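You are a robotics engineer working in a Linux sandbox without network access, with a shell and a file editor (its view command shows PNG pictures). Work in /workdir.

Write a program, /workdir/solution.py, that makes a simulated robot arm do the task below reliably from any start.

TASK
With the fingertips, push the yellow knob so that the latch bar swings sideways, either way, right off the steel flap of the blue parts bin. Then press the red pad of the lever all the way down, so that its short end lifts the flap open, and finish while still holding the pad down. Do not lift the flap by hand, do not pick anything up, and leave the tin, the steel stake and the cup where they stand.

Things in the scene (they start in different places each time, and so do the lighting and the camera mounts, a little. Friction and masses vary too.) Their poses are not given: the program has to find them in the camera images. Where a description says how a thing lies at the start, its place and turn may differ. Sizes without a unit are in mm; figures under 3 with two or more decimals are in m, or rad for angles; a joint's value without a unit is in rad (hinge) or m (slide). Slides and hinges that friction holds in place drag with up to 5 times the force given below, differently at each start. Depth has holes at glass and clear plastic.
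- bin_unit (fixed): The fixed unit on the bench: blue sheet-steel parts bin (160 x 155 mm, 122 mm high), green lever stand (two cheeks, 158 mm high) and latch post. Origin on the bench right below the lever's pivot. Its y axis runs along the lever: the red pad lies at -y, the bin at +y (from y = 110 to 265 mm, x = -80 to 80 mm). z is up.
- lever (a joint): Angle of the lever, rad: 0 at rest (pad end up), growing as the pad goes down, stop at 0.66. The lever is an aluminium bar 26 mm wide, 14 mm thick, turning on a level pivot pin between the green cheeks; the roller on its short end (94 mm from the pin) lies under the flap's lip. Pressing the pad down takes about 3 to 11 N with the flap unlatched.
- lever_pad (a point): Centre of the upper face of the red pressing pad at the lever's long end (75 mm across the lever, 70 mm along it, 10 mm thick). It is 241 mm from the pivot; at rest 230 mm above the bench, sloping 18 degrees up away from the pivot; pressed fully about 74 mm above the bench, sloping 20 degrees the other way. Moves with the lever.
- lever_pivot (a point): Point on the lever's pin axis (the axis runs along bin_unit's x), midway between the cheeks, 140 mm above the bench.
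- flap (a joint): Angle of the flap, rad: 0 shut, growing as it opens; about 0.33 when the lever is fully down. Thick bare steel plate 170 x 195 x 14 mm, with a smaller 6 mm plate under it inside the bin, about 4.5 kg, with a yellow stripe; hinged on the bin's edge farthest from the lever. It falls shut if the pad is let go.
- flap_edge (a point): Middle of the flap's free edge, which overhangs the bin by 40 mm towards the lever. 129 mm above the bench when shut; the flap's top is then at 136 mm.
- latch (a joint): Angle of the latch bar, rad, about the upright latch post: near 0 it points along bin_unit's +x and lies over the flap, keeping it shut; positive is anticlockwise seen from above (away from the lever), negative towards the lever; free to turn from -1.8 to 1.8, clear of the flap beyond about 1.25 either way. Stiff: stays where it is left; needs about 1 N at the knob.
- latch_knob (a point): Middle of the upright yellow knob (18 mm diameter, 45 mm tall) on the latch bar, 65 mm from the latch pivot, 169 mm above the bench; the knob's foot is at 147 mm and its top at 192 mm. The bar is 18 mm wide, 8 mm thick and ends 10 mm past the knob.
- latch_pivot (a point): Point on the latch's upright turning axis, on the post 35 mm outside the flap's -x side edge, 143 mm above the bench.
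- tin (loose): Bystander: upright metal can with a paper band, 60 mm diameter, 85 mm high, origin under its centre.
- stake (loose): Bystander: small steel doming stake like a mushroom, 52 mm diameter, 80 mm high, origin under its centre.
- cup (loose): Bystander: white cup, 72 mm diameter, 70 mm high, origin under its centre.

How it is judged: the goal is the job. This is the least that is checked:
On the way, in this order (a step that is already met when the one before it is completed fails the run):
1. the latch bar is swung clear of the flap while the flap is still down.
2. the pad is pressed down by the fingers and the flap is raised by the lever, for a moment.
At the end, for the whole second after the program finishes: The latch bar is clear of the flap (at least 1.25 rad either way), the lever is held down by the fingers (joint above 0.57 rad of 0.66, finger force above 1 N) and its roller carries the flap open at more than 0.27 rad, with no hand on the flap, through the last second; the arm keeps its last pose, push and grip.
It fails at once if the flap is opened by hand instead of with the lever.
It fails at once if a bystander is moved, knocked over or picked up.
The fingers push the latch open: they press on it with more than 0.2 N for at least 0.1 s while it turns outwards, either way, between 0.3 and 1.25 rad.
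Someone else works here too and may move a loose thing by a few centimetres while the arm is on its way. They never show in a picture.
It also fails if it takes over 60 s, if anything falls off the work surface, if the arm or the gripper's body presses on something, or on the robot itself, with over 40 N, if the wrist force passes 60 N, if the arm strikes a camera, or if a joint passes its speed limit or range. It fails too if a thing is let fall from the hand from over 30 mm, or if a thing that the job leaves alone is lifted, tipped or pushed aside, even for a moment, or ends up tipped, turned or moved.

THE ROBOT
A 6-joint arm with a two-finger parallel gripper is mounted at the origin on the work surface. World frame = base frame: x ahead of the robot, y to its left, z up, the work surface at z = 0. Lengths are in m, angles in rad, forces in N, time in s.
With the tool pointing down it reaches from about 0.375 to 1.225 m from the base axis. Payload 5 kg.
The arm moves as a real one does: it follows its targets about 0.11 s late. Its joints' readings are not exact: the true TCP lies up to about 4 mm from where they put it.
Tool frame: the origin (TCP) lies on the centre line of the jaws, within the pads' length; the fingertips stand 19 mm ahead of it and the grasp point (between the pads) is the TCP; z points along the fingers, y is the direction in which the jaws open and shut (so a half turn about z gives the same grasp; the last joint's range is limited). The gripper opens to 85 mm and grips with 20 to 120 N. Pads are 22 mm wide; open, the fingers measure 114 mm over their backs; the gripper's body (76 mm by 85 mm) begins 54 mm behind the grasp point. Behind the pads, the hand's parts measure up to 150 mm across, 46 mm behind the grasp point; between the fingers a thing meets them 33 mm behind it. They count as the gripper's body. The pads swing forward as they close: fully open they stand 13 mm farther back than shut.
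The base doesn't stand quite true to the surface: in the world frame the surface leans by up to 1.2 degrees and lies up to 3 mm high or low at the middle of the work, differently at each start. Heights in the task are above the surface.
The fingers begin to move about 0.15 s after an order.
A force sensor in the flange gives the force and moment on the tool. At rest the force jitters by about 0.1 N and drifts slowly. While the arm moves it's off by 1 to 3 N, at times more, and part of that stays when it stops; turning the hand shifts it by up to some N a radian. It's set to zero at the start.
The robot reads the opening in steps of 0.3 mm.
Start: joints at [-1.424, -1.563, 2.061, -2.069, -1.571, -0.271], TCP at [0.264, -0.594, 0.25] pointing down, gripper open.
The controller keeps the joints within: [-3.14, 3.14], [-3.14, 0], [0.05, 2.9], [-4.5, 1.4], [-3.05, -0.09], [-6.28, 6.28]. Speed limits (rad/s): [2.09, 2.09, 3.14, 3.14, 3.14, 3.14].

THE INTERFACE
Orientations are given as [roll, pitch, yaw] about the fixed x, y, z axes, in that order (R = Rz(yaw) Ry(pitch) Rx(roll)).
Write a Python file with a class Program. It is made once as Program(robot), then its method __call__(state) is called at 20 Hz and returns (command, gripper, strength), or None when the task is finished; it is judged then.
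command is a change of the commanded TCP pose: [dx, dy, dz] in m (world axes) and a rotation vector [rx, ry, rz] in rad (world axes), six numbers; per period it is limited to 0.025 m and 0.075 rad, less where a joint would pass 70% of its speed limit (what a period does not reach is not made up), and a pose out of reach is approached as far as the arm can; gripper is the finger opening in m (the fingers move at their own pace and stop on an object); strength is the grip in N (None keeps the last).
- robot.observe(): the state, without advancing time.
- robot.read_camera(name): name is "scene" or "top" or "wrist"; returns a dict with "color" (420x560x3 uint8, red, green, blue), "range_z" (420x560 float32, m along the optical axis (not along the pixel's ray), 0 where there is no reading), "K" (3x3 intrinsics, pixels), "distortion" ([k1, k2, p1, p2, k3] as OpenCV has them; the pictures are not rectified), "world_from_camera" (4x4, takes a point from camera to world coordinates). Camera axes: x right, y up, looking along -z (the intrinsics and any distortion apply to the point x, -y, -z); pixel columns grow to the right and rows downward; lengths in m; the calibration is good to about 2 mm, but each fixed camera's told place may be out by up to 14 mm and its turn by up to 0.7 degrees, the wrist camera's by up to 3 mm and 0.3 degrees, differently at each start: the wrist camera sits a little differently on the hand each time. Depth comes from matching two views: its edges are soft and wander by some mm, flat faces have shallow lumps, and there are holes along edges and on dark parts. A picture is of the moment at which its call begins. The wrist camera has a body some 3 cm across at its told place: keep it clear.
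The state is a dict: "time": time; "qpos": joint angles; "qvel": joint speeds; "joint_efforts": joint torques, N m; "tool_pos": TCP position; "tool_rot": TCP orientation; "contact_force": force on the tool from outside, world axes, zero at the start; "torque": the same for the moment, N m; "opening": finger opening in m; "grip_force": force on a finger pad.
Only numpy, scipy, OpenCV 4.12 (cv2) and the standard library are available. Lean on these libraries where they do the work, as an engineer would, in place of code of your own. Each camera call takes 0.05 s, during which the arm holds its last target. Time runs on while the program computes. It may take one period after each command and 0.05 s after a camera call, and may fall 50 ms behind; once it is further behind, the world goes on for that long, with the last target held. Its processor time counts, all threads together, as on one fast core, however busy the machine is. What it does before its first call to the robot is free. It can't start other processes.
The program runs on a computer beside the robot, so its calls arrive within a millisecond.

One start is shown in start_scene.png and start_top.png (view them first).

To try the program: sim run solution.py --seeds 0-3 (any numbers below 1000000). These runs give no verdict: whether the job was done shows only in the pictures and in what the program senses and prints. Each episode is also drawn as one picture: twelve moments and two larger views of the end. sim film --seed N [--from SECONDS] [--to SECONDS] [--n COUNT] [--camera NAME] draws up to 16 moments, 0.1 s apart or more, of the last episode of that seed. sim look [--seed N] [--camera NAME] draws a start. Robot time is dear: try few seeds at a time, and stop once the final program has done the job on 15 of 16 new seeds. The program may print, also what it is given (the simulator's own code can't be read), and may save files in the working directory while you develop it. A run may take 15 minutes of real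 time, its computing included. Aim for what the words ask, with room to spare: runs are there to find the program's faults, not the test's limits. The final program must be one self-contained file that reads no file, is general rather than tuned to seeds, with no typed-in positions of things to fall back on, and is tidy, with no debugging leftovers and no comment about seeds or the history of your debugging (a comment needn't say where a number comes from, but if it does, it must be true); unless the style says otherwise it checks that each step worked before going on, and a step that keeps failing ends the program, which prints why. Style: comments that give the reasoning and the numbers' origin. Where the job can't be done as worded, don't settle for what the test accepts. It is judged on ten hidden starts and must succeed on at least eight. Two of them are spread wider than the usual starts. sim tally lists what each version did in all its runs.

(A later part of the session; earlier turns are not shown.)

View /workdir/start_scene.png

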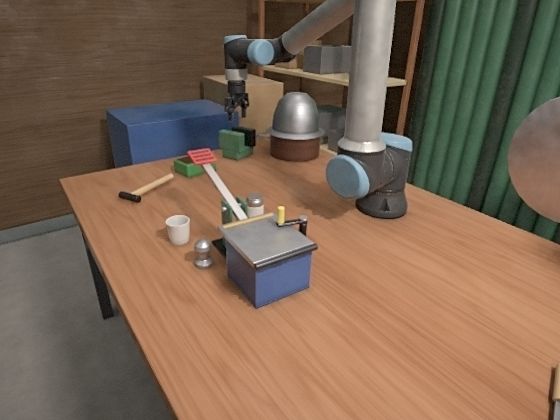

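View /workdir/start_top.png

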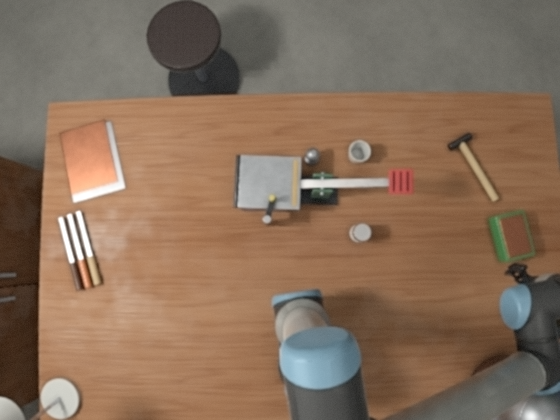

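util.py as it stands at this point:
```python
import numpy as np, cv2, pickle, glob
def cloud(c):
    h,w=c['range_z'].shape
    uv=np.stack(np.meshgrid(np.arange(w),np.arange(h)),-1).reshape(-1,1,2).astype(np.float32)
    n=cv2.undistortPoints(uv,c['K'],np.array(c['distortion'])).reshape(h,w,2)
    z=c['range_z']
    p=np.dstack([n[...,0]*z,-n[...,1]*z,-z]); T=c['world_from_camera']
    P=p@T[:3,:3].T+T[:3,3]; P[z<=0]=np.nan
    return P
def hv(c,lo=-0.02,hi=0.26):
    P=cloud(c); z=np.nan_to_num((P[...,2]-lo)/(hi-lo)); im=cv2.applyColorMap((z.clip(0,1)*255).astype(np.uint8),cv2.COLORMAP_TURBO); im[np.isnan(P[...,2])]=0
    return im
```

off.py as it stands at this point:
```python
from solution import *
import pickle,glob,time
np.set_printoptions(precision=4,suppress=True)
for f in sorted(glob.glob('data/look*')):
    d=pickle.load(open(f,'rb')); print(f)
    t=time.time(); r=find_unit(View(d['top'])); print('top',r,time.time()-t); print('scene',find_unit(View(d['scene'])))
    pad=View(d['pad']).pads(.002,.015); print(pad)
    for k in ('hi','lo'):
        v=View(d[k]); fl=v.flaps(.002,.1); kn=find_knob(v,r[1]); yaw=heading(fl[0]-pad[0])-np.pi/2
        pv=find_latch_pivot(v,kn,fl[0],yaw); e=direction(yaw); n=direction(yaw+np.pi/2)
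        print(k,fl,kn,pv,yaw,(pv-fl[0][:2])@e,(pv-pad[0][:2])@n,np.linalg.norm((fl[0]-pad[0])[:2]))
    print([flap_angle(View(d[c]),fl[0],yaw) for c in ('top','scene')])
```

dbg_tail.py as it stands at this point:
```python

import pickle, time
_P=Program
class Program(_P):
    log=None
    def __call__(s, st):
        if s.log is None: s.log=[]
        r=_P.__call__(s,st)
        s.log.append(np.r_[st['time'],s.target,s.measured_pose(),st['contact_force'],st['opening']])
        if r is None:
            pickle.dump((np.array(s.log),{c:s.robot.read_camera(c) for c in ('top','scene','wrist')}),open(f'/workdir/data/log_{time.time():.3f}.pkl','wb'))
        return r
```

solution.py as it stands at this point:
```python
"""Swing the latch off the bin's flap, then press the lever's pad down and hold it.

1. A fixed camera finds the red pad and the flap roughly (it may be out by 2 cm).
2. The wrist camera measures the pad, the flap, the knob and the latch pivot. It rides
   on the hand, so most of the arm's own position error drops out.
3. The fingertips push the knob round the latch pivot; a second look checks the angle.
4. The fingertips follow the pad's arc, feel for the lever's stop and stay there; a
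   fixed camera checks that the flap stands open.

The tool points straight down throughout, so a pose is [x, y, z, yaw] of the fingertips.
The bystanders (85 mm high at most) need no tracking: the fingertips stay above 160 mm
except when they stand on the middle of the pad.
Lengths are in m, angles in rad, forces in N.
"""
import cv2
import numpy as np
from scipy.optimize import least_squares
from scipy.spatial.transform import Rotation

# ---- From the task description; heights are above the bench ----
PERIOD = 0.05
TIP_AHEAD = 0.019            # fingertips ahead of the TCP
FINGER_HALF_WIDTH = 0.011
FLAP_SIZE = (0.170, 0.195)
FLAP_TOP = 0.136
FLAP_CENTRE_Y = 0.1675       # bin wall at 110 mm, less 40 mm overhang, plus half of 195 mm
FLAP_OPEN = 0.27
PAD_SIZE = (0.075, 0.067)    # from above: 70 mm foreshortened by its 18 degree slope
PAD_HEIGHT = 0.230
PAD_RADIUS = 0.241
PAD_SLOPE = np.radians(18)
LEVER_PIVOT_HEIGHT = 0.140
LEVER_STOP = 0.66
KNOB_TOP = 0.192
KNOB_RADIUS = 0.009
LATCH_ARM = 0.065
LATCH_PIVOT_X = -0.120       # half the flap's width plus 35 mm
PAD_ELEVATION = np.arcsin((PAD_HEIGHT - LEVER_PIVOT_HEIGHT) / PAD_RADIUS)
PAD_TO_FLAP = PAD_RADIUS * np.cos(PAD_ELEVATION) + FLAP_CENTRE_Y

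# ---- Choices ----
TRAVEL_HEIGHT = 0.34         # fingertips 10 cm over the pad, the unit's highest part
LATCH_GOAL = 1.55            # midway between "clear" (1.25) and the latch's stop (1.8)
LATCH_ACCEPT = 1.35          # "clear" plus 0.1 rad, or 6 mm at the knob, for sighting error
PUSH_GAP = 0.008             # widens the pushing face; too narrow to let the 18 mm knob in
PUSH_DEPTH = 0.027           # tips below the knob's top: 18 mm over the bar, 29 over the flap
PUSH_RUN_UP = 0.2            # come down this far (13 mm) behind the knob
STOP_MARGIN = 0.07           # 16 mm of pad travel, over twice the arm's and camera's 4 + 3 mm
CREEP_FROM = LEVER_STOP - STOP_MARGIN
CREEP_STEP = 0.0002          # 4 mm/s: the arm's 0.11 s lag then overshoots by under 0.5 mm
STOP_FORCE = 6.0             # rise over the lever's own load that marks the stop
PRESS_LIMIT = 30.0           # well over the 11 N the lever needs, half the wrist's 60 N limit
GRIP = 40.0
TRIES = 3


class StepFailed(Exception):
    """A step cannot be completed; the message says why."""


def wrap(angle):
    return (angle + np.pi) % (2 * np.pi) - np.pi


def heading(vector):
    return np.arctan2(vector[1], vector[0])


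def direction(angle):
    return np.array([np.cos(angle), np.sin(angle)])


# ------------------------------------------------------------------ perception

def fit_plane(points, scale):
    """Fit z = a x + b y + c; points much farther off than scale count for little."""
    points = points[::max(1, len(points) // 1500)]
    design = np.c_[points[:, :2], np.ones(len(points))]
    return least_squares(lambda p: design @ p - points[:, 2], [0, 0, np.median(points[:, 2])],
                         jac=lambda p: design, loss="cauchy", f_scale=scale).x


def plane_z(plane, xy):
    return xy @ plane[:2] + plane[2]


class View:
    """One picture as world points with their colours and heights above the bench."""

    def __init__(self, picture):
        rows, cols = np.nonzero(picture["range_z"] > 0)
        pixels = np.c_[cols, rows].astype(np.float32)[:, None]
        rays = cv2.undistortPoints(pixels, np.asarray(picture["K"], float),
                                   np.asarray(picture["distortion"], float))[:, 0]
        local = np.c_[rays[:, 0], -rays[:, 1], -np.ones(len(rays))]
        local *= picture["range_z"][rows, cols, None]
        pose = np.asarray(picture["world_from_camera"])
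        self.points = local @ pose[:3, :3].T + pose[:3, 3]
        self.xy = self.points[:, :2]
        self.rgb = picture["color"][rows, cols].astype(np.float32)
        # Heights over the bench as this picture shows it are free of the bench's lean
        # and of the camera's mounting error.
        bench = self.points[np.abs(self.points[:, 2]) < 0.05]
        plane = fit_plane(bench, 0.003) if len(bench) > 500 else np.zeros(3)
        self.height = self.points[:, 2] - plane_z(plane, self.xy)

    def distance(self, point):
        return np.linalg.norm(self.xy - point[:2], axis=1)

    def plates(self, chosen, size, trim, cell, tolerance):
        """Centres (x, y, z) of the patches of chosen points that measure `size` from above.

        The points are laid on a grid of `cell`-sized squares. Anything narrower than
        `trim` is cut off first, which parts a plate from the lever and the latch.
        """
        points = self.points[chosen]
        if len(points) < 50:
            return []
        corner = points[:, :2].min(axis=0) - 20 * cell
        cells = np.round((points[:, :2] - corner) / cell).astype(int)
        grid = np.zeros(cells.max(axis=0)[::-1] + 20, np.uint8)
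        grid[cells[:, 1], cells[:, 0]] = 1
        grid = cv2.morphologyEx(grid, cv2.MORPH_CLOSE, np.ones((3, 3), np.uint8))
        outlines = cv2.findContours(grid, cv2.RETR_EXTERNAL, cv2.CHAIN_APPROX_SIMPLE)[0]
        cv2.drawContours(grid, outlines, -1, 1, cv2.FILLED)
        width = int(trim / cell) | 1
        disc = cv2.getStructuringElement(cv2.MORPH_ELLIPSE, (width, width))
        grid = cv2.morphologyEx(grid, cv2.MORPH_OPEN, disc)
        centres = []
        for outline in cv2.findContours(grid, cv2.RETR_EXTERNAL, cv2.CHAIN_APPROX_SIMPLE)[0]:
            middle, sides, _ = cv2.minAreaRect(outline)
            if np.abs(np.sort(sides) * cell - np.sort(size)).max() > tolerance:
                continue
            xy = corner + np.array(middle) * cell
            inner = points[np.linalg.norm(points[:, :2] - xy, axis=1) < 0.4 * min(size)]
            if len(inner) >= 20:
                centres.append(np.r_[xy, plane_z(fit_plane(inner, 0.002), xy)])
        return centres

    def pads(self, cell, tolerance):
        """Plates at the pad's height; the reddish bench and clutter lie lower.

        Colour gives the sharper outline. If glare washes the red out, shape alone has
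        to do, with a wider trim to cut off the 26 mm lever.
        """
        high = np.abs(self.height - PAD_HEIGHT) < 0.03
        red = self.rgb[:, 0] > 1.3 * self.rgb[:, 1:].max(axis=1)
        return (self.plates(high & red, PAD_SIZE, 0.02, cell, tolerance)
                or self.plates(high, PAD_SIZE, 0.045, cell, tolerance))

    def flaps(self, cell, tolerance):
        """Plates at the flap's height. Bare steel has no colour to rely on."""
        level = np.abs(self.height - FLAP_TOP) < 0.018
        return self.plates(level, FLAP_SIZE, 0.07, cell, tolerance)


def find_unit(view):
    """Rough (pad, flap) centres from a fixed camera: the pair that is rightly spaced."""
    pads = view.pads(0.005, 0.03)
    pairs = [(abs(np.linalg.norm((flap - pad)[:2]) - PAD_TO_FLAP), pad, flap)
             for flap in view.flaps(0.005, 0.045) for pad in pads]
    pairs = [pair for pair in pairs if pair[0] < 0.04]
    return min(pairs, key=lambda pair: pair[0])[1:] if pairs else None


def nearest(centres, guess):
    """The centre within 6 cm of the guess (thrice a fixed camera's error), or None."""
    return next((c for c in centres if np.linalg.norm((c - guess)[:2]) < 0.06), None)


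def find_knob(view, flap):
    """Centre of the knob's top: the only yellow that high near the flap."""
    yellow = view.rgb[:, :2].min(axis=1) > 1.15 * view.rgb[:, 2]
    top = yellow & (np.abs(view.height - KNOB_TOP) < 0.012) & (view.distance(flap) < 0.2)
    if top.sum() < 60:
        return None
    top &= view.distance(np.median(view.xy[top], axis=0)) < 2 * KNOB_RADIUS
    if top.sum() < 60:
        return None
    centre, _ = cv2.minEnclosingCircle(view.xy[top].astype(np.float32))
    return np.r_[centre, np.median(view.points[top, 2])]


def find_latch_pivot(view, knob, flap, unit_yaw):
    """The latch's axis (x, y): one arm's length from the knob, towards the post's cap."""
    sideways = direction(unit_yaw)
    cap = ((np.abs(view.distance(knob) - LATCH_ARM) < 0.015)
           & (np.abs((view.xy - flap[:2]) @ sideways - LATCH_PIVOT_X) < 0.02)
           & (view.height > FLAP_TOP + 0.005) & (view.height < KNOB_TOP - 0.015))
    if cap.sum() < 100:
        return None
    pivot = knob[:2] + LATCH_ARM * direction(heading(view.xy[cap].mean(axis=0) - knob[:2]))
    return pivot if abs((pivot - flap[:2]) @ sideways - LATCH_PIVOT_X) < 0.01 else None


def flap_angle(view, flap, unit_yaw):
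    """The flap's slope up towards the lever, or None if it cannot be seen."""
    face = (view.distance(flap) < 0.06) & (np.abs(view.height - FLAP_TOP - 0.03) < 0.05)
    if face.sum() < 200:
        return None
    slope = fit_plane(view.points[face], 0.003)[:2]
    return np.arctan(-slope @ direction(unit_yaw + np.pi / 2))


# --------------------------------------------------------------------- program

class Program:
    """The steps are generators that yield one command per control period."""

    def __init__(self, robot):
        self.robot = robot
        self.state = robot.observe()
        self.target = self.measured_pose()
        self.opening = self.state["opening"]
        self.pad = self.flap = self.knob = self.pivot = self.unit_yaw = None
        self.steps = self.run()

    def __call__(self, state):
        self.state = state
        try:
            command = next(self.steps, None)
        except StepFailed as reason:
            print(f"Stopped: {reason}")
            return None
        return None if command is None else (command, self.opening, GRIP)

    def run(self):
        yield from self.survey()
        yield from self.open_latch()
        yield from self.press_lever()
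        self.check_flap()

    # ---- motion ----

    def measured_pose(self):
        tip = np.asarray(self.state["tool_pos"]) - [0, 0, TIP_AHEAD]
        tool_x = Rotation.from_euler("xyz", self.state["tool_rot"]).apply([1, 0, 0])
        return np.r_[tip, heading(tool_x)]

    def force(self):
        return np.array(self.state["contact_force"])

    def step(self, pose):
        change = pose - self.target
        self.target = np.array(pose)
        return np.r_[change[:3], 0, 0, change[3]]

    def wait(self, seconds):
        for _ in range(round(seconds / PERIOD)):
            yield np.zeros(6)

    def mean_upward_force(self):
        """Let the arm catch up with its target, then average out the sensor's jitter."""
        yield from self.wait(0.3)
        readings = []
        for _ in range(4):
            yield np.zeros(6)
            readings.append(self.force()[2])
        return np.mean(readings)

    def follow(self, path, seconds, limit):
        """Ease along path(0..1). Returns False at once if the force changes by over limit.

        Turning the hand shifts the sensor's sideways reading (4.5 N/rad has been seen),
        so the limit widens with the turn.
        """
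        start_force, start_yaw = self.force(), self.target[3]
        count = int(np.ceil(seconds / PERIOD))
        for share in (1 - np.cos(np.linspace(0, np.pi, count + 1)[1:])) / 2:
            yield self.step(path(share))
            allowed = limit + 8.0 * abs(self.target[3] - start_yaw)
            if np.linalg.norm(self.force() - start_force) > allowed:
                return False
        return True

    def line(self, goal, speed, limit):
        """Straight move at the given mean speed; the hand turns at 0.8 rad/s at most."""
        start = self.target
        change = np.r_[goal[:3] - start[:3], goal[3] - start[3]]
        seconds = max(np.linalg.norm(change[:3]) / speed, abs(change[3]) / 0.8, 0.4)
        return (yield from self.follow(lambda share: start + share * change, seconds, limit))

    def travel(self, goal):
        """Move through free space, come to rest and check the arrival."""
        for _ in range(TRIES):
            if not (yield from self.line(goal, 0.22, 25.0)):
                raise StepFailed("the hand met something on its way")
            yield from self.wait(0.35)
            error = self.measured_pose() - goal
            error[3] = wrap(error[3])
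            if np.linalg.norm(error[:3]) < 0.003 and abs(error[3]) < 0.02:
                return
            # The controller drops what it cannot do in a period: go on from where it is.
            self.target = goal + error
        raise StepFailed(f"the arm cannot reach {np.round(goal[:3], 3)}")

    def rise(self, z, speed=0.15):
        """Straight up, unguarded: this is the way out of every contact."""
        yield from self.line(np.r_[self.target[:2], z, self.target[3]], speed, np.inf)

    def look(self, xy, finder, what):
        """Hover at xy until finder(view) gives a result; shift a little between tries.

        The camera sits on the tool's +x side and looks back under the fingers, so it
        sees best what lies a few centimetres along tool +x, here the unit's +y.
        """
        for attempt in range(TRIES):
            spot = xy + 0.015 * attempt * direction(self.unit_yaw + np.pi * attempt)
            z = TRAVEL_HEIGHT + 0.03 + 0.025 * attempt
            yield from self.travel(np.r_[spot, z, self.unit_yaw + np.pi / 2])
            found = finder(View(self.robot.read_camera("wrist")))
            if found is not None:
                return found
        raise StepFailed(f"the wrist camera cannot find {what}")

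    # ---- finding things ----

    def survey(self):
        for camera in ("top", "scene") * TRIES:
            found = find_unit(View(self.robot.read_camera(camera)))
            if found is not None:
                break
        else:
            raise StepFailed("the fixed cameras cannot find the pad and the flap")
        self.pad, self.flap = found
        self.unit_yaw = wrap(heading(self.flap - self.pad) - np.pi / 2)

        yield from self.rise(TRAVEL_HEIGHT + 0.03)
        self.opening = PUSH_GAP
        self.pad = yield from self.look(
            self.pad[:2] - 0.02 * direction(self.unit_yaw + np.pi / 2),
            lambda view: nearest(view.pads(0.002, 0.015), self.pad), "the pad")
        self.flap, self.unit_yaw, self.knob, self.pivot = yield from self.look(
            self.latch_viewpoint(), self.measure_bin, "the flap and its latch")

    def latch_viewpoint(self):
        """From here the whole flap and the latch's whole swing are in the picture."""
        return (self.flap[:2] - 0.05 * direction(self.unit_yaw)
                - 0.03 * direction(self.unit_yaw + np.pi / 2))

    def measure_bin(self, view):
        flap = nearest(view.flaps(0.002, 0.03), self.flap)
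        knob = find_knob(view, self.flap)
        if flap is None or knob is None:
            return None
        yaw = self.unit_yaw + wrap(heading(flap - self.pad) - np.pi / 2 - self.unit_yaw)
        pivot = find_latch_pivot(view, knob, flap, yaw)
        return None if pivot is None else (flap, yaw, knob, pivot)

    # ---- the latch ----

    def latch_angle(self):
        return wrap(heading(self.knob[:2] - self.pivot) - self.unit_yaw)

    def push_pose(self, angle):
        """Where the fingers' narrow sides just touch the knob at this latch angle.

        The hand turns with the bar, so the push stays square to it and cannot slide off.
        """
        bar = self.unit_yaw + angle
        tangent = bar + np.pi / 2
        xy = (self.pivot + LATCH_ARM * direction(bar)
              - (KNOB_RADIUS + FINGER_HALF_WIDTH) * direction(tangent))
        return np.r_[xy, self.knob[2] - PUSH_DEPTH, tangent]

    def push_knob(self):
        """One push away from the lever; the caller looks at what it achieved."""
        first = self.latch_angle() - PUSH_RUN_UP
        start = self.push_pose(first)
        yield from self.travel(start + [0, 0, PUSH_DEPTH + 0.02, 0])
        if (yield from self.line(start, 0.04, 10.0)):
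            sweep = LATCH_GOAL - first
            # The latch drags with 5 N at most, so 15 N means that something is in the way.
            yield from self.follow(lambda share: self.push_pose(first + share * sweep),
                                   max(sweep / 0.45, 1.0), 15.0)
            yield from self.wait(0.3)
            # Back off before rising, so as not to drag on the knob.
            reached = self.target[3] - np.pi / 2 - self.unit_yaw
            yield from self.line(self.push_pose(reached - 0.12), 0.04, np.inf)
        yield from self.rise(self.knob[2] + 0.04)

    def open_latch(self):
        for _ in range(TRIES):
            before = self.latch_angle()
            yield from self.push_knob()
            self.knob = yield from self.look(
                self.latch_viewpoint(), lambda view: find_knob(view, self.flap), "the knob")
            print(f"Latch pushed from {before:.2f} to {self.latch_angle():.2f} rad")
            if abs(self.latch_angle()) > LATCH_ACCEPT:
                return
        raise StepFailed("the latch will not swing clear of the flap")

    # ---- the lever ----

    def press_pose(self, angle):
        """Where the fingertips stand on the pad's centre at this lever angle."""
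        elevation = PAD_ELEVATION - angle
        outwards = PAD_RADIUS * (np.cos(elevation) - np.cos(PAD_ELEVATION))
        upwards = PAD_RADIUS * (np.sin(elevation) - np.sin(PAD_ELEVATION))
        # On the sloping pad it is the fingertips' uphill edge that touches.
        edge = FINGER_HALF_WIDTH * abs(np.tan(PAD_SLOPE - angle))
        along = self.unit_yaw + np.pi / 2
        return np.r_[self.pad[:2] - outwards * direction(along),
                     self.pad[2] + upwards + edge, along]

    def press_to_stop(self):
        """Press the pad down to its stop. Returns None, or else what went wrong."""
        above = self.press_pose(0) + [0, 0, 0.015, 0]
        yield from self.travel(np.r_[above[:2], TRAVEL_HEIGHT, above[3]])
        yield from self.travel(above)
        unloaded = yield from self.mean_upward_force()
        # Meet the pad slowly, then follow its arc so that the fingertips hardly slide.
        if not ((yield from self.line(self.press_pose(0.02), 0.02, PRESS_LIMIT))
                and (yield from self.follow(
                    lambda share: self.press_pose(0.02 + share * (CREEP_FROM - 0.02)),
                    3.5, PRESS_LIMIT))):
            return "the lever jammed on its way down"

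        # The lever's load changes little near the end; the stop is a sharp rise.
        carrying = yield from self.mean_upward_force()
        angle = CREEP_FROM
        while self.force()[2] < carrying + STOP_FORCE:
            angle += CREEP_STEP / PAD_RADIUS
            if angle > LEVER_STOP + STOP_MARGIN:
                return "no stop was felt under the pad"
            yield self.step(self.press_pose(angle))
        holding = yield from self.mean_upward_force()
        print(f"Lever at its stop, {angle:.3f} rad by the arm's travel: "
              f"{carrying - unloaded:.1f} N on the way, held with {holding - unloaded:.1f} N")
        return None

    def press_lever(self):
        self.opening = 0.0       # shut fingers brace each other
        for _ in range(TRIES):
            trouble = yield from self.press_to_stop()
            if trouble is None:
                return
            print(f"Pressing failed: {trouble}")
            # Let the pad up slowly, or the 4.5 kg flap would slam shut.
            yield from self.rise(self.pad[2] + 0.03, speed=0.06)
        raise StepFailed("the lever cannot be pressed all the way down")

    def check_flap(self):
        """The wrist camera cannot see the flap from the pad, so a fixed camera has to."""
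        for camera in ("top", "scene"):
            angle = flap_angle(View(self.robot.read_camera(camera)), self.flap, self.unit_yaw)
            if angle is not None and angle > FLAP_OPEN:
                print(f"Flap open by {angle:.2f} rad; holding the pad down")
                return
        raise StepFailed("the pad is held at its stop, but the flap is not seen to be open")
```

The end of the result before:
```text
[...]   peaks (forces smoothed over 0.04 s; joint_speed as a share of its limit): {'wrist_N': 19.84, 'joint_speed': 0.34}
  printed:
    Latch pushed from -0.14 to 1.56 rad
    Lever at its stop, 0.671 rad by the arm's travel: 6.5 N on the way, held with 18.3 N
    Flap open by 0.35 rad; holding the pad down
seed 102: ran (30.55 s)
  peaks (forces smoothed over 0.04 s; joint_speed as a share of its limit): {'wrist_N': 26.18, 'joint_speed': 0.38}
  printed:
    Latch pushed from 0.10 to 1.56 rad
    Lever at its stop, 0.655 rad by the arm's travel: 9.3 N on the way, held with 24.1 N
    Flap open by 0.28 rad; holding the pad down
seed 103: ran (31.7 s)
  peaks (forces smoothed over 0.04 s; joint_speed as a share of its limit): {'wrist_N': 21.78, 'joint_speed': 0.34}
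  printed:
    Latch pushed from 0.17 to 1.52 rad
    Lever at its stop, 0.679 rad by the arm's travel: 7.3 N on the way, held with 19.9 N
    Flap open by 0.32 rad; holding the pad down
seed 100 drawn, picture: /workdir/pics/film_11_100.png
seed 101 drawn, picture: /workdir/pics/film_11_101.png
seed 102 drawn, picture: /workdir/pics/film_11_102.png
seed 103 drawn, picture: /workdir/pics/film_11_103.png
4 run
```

```bash
cd /workdir; sed -i "s/for c in ('top','scene','wrist')}),open/for c in ('top','scene','wrist')},s.flap,s.unit_yaw),open/" dbg_tail.py; cat solution.py dbg_tail.py > dbg.py; sim run dbg.py --seeds 102; python3 - <<'E'
from solution import *
from util import *
np.set_printoptions(precision=4,suppress=True,linewidth=200)
L,c,fl,yaw=pickle.load(open(sorted(glob.glob('data/log*'))[-1],'rb'))
for k in('top','scene'):
    v=View(c[k]); print(k,flap_angle(v,fl,yaw))
    x=(v.xy-fl[:2])@direction(yaw); y=(v.xy-fl[:2])@direction(yaw+np.pi/2)
    for y0 in np.arange(-.11,.12,.02):
        print('%.2f'%y0,np.array([np.median(np.r_[v.height[(abs(x-x0)<.01)&(abs(y-y0)<.005)],0]) for x0 in np.arange(-.08,.09,.02)]))
cv2.imwrite('m.png',np.vstack([np.hstack([c[k]['color'][...,::-1],hv(c[k])]) for k in ('top','scene')]))
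E
```

View /workdir/m.png

```text
seed 102: ran (30.7 s)
  peaks (forces smoothed over 0.04 s; joint_speed as a share of its limit): {'wrist_N': 26.18, 'joint_speed': 0.38}
  printed:
    Latch pushed from 0.10 to 1.56 rad
    Lever at its stop, 0.655 rad by the arm's travel: 9.3 N on the way, held with 24.1 N
    Flap open by 0.28 rad; holding the pad down
seed 102 drawn, picture: /workdir/pics/film_12_102.png
1 run
top 0.29030778914908034
-0.11 [-0.0027 -0.0012  0.0066  0.0139  0.0152  0.1611  0.0183  0.0068  0.0003]
-0.09 [ 0.      0.002   0.0134  0.017   0.015   0.1846  0.12    0.0028 -0.0005]
-0.07 [0.0089 0.1861 0.1916 0.1917 0.1908 0.1926 0.1949 0.1919 0.1934]
-0.05 [0.0004 0.1807 0.185  0.1818 0.1817 0.1838 0.1843 0.1855 0.1854]
-0.03 [0.     0.1719 0.1776 0.1801 0.1801 0.1809 0.1796 0.1772 0.1741]
-0.01 [0.0117 0.1664 0.1698 0.1713 0.174  0.1748 0.1743 0.171  0.1697]
0.01 [0.079  0.1602 0.1665 0.1664 0.1621 0.1645 0.167  0.1667 0.1667]
0.03 [0.0182 0.1532 0.16   0.1639 0.1568 0.1561 0.1579 0.1585 0.1583]
0.05 [0.0053 0.1468 0.1504 0.1567 0.1547 0.1521 0.1503 0.1491 0.1506]
0.07 [0.0079 0.1388 0.1425 0.1453 0.1483 0.1438 0.1439 0.1453 0.1446]
0.09 [0.0026 0.1318 0.1339 0.1395 0.1387 0.1364 0.136  0.14   0.1381]
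0.11 [0.0011 0.0998 0.1095 0.1062 0.0905 0.0945 0.1088 0.12   0.1195]
scene 0.2975872639067482
-0.11 [0.1868 0.0952 0.1845 0.1825 0.0938 0.     0.0209 0.0006 0.0006]
-0.09 [0.1833 0.1946 0.1955 0.1937 0.1943 0.1965 0.1931 0.0569 0.002 ]
-0.07 [0.1799 0.1883 0.1913 0.1916 0.1928 0.1943 0.1916 0.1894 0.0643]
-0.05 [0.171  0.1809 0.1803 0.1808 0.1803 0.1814 0.1824 0.1813 0.0904]
-0.03 [0.1606 0.1719 0.1739 0.173  0.1722 0.1749 0.1768 0.175  0.0866]
-0.01 [0.1564 0.1682 0.1689 0.1691 0.1688 0.17   0.1692 0.1678 0.0821]
0.01 [0.1574 0.1613 0.1634 0.1646 0.1635 0.1647 0.1636 0.1618 0.0785]
0.03 [0.1466 0.1545 0.1553 0.1553 0.1544 0.1552 0.1555 0.1552 0.078 ]
0.05 [0.1376 0.1448 0.1464 0.1473 0.1474 0.148  0.1489 0.1493 0.0776]
0.07 [0.1332 0.1417 0.142  0.1419 0.1432 0.1428 0.1426 0.1403 0.0746]
0.09 [0.0079 0.0467 0.0589 0.0607 0.0587 0.0673 0.0582 0.0404 0.0683]
0.11 [-0.0011 -0.0031 -0.0001  0.0018  0.0018  0.0019  0.0035  0.004   0.0034]
```

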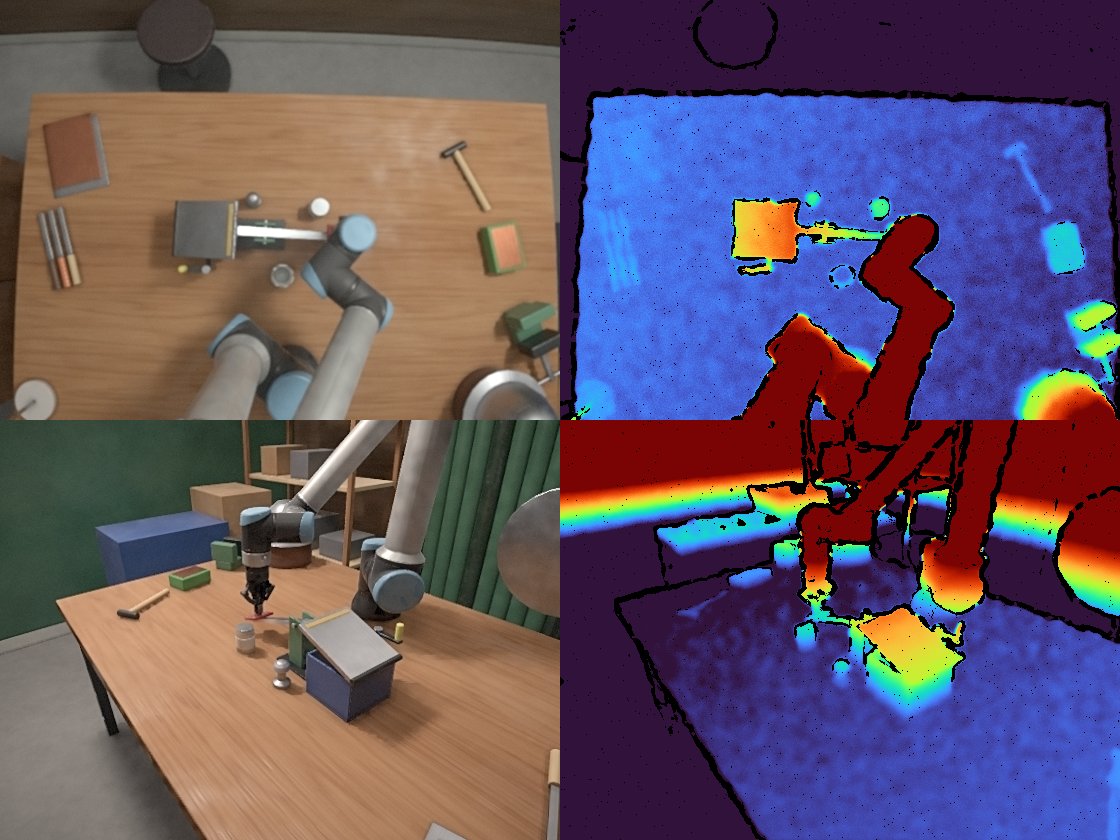

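```bash
cd /workdir; python3 - <<'E'
s=open('solution.py').read()
def rep(a,b):
    global s
    assert s.count(a)==1,a
    s=s.replace(a,b)
rep("fit_plane(view.points[face], 0.003)[:2]","fit_plane(np.c_[view.xy[face], view.height[face]], 0.003)[:2]")
rep("The flap's slope up towards the lever, or None if it cannot be seen.","The flap's slope against the bench, rising towards the lever; None if unseen.")
rep('''the pair that is rightly spaced."""
''','''the pair that is rightly spaced.

    From afar, and more so at a slant, depth edges smear by centimetres, so the sizes
    are tested loosely.
    """
''')
rep("view.flaps(0.005, 0.045)","view.flaps(0.005, 0.07)")
rep("""        change = np.r_[goal[:3] - start[:3], goal[3] - start[3]]
""","        change = goal - start\n")
rep("the hand turns at 0.8 rad/s at most","the mean turn rate is 0.8 rad/s at most")
open('solution.py','w').write(s)
E
python3 off.py | grep -A1 ^top; python3 - <<'E'
from solution import *
from util import *
L,c,fl,yaw=pickle.load(open(sorted(glob.glob('data/log*'))[-1],'rb'))
print([flap_angle(View(c[k]),fl,yaw) for k in('top','scene')])
E
sim run solution.py --seeds 200-207
```

```text
top (array([ 0.5499, -0.1441,  0.2326]), array([0.478 , 0.2512, 0.1373])) 0.04587864875793457
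scene (array([ 0.553 , -0.1324,  0.2246]), array([0.4824, 0.2569, 0.133 ]))
--
top (array([ 0.4543, -0.183 ,  0.2242]), array([0.5919, 0.1855, 0.1289])) 0.03864431381225586
scene (array([ 0.4568, -0.1912,  0.249 ]), array([0.5864, 0.1692, 0.1487]))
--
top (array([ 0.5839, -0.1647,  0.2404]), array([0.599 , 0.2384, 0.1471])) 0.038269996643066406
scene (array([ 0.5929, -0.1629,  0.2315]), array([0.6135, 0.2309, 0.1404]))
[np.float64(0.3059916927513711), np.float64(0.3174712582016797)]
seed 200: ran (31.5 s)
  peaks (forces smoothed over 0.04 s; joint_speed as a share of its limit): {'wrist_N': 21.42, 'joint_speed': 0.34}
  printed:
    Latch pushed from 0.04 to 1.58 rad
    Lever at its stop, 0.671 rad by the arm's travel: 6.8 N on the way, held with 20.4 N
    Flap open by 0.35 rad; holding the pad down
seed 201: ran (31.05 s)
  peaks (forces smoothed over 0.04 s; joint_speed as a share of its limit): {'wrist_N': 17.34, 'joint_speed': 0.35}
  printed:
    Latch pushed from 0.09 to 1.55 rad
    Lever at its stop, 0.664 rad by the arm's travel: 7.0 N on the way, held with 16.9 N
    Flap open by 0.34 rad; holding the pad down
seed 202: ran (31.85 s)
  peaks (forces smoothed over 0.04 s; joint_speed as a share of its limit): {'wrist_N': 22.1, 'joint_speed': 0.35}
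  printed:
    Latch pushed from -0.13 to 1.55 rad
    Lever at its stop, 0.666 rad by the arm's travel: 7.4 N on the way, held with 18.2 N
    Flap open by 0.31 rad; holding the pad down
seed 203: ran (31.55 s)
  peaks (forces smoothed over 0.04 s; joint_speed as a share of its limit): {'wrist_N': 19.68, 'joint_speed': 0.34}
  printed:
    Latch pushed from -0.12 to 1.53 rad
    Lever at its stop, 0.661 rad by the arm's travel: 5.4 N on the way, held with 16.4 N
    Flap open by 0.34 rad; holding the pad down
seed 204: ran (31.95 s)
  peaks (forces smoothed over 0.04 s; joint_speed as a share of its limit): {'wrist_N': 23.02, 'joint_speed': 0.34}
  printed:
    Latch pushed from -0.31 to 1.56 rad
    Lever at its stop, 0.666 rad by the arm's travel: 7.5 N on the way, held with 20.9 N
    Flap open by 0.31 rad; holding the pad down
seed 205: ran (31.35 s)
  peaks (forces smoothed over 0.04 s; joint_speed as a share of its limit): {'wrist_N': 20.94, 'joint_speed': 0.34}
  printed:
    Latch pushed from -0.04 to 1.59 rad
    Lever at its stop, 0.670 rad by the arm's travel: 7.5 N on the way, held with 19.2 N
    Flap open by 0.37 rad; holding the pad down
seed 206: ran (30.9 s)
  peaks (forces smoothed over 0.04 s; joint_speed as a share of its limit): {'wrist_N': 16.26, 'joint_speed': 0.35}
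  printed:
    Latch pushed from 0.24 to 1.55 rad
    Lever at its stop, 0.661 rad by the arm's travel: 5.3 N on the way, held with 15.3 N
    Flap open by 0.37 rad; holding the pad down
seed 207: ran (31.05 s)
  peaks (forces smoothed over 0.04 s; joint_speed as a share of its limit): {'wrist_N': 21.41, 'joint_speed': 0.35}
  printed:
    Latch pushed from 0.17 to 1.59 rad
    Lever at its stop, 0.661 rad by the arm's travel: 7.5 N on the way, held with 17.7 N
    Flap open by 0.31 rad; holding the pad down
seed 200 drawn, picture: /workdir/pics/film_20_200.png
seed 201 drawn, picture: /workdir/pics/film_20_201.png
seed 202 drawn, picture: /workdir/pics/film_20_202.png
seed 203 drawn, picture: /workdir/pics/film_20_203.png
seed 204 drawn, picture: /workdir/pics/film_20_204.png
seed 205 drawn, picture: /workdir/pics/film_20_205.png
seed 206 drawn, picture: /workdir/pics/film_20_206.png
seed 207 drawn, picture: /workdir/pics/film_20_207.png
8 run
```

```bash
cd /workdir; sim run solution.py --seeds 208-215 | grep -v drawn; python3 -c "
import cv2,numpy as np,glob
for j,r in enumerate((range(200,208),range(208,216))):
    im=[cv2.resize(cv2.imread(glob.glob(f'pics/film_*_{s}.png')[0])[675:],None,fx=.75,fy=.75,interpolation=cv2.INTER_AREA) for s in r]
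    cv2.imwrite(f'e{j}.png',np.vstack([np.hstack(im[i:i+2]) for i in range(0,8,2)]))"; sim film --seed 204 --from 8 --to 15.5 --n 12 --camera wrist
```

View /workdir/e0.png

View /workdir/e1.png

```text
seed 208: ran (31.45 s)
  peaks (forces smoothed over 0.04 s; joint_speed as a share of its limit): {'wrist_N': 20.88, 'joint_speed': 0.34}
  printed:
    Latch pushed from 0.23 to 1.53 rad
    Lever at its stop, 0.670 rad by the arm's travel: 6.2 N on the way, held with 17.2 N
    Flap open by 0.34 rad; holding the pad down
seed 209: ran (32.3 s)
  peaks (forces smoothed over 0.04 s; joint_speed as a share of its limit): {'wrist_N': 22.52, 'joint_speed': 0.34}
  printed:
    Latch pushed from -0.23 to 1.58 rad
    Lever at its stop, 0.674 rad by the arm's travel: 4.9 N on the way, held with 18.2 N
    Flap open by 0.32 rad; holding the pad down
seed 210: ran (31.65 s)
  peaks (forces smoothed over 0.04 s; joint_speed as a share of its limit): {'wrist_N': 25.04, 'joint_speed': 0.35}
  printed:
    Latch pushed from -0.32 to 1.54 rad
    Lever at its stop, 0.666 rad by the arm's travel: 7.1 N on the way, held with 21.6 N
    Flap open by 0.36 rad; holding the pad down
seed 211: ran (31.9 s)
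  peaks (forces smoothed over 0.04 s; joint_speed as a share of its limit): {'wrist_N': 21.26, 'joint_speed': 0.34}
  printed:
    Latch pushed from -0.15 to 1.53 rad
    Lever at its stop, 0.670 rad by the arm's travel: 5.4 N on the way, held with 17.5 N
    Flap open by 0.35 rad; holding the pad down
seed 212: ran (31.8 s)
  peaks (forces smoothed over 0.04 s; joint_speed as a share of its limit): {'wrist_N': 21.42, 'joint_speed': 0.34}
  printed:
    Latch pushed from -0.23 to 1.62 rad
    Lever at its stop, 0.670 rad by the arm's travel: 8.2 N on the way, held with 21.1 N
    Flap open by 0.33 rad; holding the pad down
seed 213: ran (32.45 s)
  peaks (forces smoothed over 0.04 s; joint_speed as a share of its limit): {'wrist_N': 23.71, 'joint_speed': 0.34}
  printed:
    Latch pushed from -0.10 to 1.56 rad
    Lever at its stop, 0.678 rad by the arm's travel: 6.5 N on the way, held with 19.7 N
    Flap open by 0.35 rad; holding the pad down
seed 214: ran (32.05 s)
  peaks (forces smoothed over 0.04 s; joint_speed as a share of its limit): {'wrist_N': 19.81, 'joint_speed': 0.35}
  printed:
    Latch pushed from -0.05 to 1.53 rad
    Lever at its stop, 0.666 rad by the arm's travel: 9.4 N on the way, held with 19.4 N
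    Flap open by 0.34 rad; holding the pad down
seed 215: ran (30.25 s)
  peaks (forces smoothed over 0.04 s; joint_speed as a share of its limit): {'wrist_N': 26.48, 'joint_speed': 0.34}
  printed:
    Latch pushed from -0.00 to 1.57 rad
    Lever at its stop, 0.652 rad by the arm's travel: 7.1 N on the way, held with 20.9 N
    Flap open by 0.33 rad; holding the pad down
8 run
picture: /workdir/pics/part_0_204.png
```

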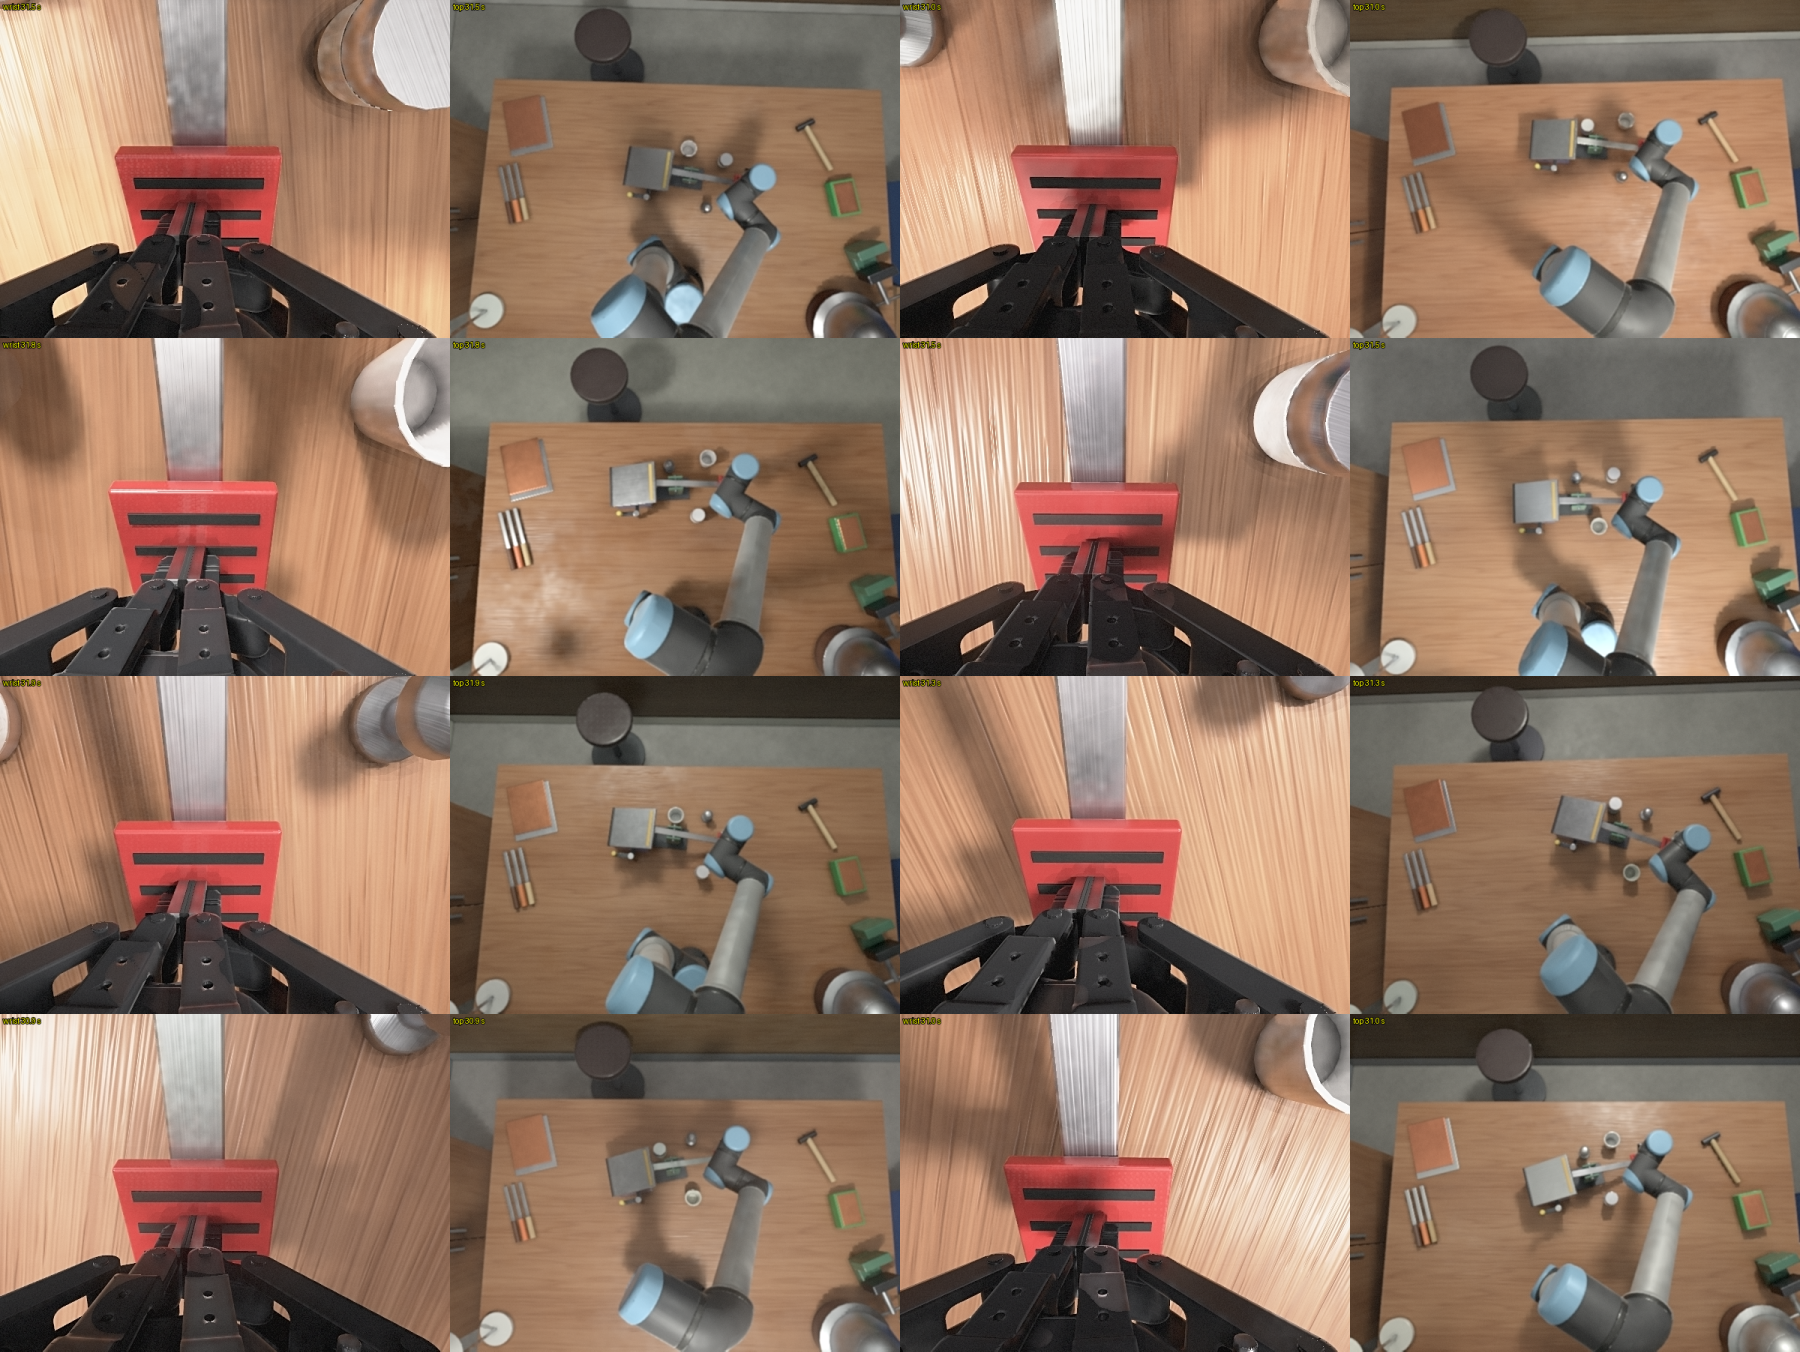

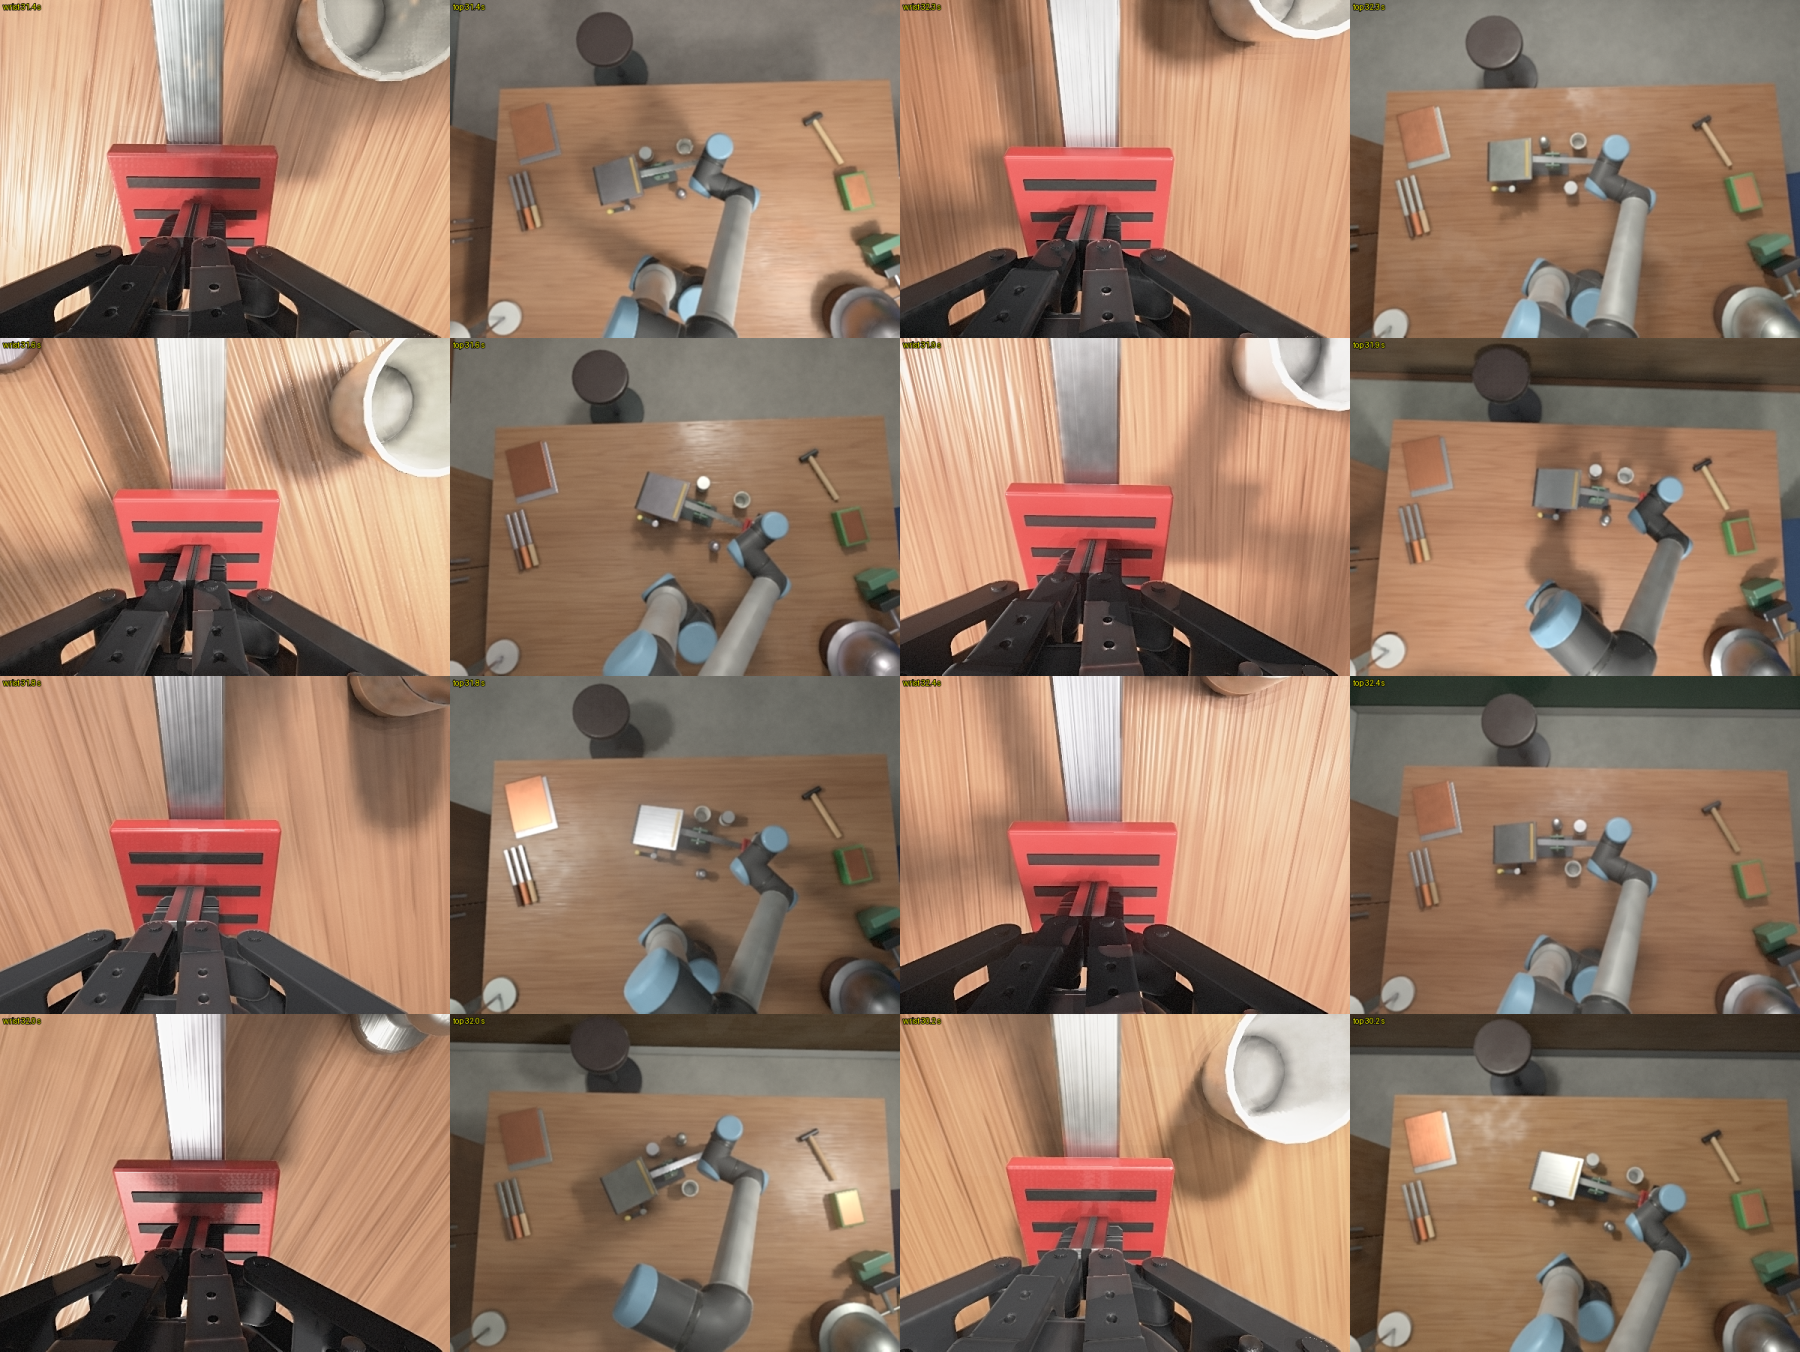

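View /workdir/pics/part_0_204.png

```bash
cd /workdir; sim tally; sed -n 1,62p solution.py; rm -rf probe.py dbg.py dbg_tail.py off.py util.py m*.png e?.png data __pycache__; ls
```

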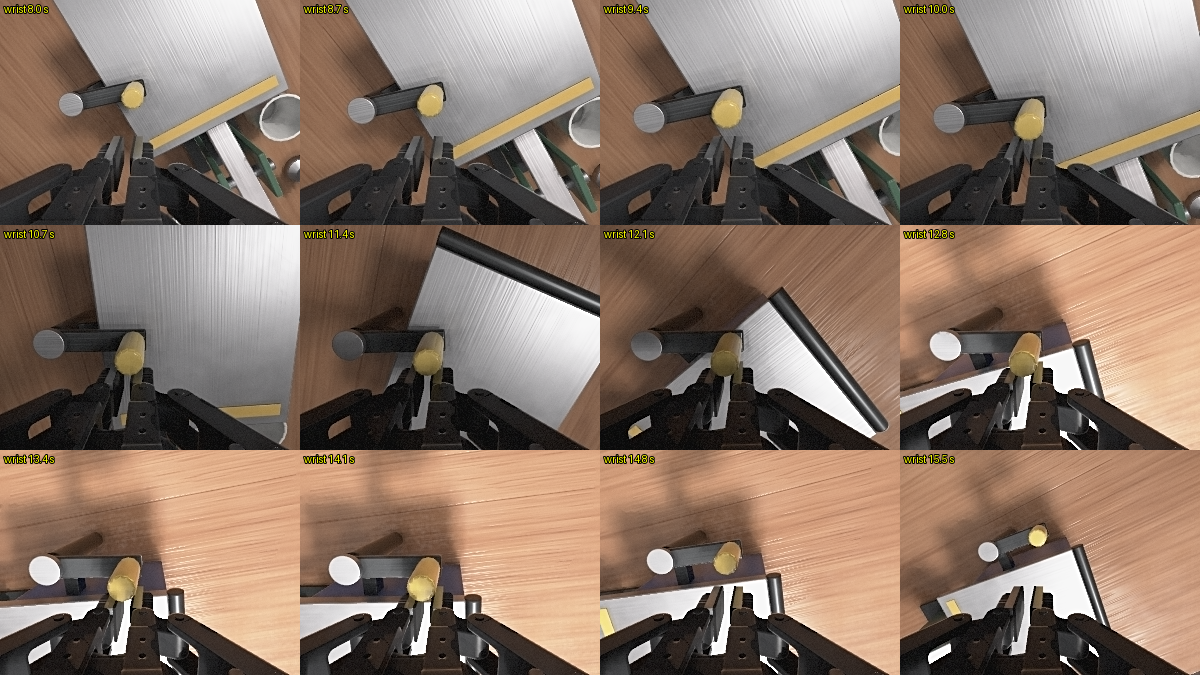

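```text
version 1, probe.py: 2 runs, on seeds 3-4; peak wrist force 0 N, highest fall 0 mm, largest shift of a thing to be left alone 0 mm
version 2, probe.py: 3 runs, on seeds 3-4,6; peak wrist force 2 N, highest fall 0 mm, largest shift of a thing to be left alone 0 mm
version 3, dbg.py: 2 runs, on seeds 3-4; peak wrist force 23 N, highest fall 0 mm, largest shift of a thing to be left alone 0 mm
version 4, solution.py: 4 runs, on seeds 100-103; peak wrist force 26 N, highest fall 0 mm, largest shift of a thing to be left alone 0 mm
version 5, dbg.py: 1 runs, on seeds 102; peak wrist force 26 N, highest fall 0 mm, largest shift of a thing to be left alone 0 mm
version 6, solution.py as it stands: 16 runs, on seeds 200-215; peak wrist force 26 N, highest fall 0 mm, largest shift of a thing to be left alone 0 mm
"""Swing the latch off the bin's flap, then press the lever's pad down and hold it.

1. A fixed camera finds the red pad and the flap roughly (it may be out by 2 cm).
2. The wrist camera measures the pad, the flap, the knob and the latch pivot. It rides
   on the hand, so most of the arm's own position error drops out.
3. The fingertips push the knob round the latch pivot; a second look checks the angle.
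4. The fingertips follow the pad's arc, feel for the lever's stop and stay there; a
   fixed camera checks that the flap stands open.

The tool points straight down throughout, so a pose is [x, y, z, yaw] of the fingertips.
The bystanders (85 mm high at most) need no tracking: the fingertips stay above 160 mm
except when they stand on the middle of the pad.
Lengths are in m, angles in rad, forces in N.
"""
import cv2
import numpy as np
from scipy.optimize import least_squares
from scipy.spatial.transform import Rotation

# ---- From the task description; heights are above the bench ----
PERIOD = 0.05
TIP_AHEAD = 0.019            # fingertips ahead of the TCP
FINGER_HALF_WIDTH = 0.011
FLAP_SIZE = (0.170, 0.195)
FLAP_TOP = 0.136
FLAP_CENTRE_Y = 0.1675       # bin wall at 110 mm, less 40 mm overhang, plus half of 195 mm
FLAP_OPEN = 0.27
PAD_SIZE = (0.075, 0.067)    # from above: 70 mm foreshortened by its 18 degree slope
PAD_HEIGHT = 0.230
PAD_RADIUS = 0.241
PAD_SLOPE = np.radians(18)
LEVER_PIVOT_HEIGHT = 0.140
LEVER_STOP = 0.66
KNOB_TOP = 0.192
KNOB_RADIUS = 0.009
LATCH_ARM = 0.065
LATCH_PIVOT_X = -0.120       # half the flap's width plus 35 mm
PAD_ELEVATION = np.arcsin((PAD_HEIGHT - LEVER_PIVOT_HEIGHT) / PAD_RADIUS)
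PAD_TO_FLAP = PAD_RADIUS * np.cos(PAD_ELEVATION) + FLAP_CENTRE_Y

# ---- Choices ----
TRAVEL_HEIGHT = 0.34         # fingertips 10 cm over the pad, the unit's highest part
LATCH_GOAL = 1.55            # midway between "clear" (1.25) and the latch's stop (1.8)
LATCH_ACCEPT = 1.35          # "clear" plus 0.1 rad, or 6 mm at the knob, for sighting error
PUSH_GAP = 0.008             # widens the pushing face; too narrow to let the 18 mm knob in
PUSH_DEPTH = 0.027           # tips below the knob's top: 18 mm over the bar, 29 over the flap
PUSH_RUN_UP = 0.2            # come down this far (13 mm) behind the knob
STOP_MARGIN = 0.07           # 16 mm of pad travel, over twice the arm's and camera's 4 + 3 mm
CREEP_FROM = LEVER_STOP - STOP_MARGIN
CREEP_STEP = 0.0002          # 4 mm/s: the arm's 0.11 s lag then overshoots by under 0.5 mm
STOP_FORCE = 6.0             # rise over the lever's own load that marks the stop
PRESS_LIMIT = 30.0           # well over the 11 N the lever needs, half the wrist's 60 N limit
GRIP = 40.0
TRIES = 3


class StepFailed(Exception):
    """A step cannot be completed; the message says why."""


def wrap(angle):
    return (angle + np.pi) % (2 * np.pi) - np.pi
pics
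solution.py
start_scene.png
start_top.png
```

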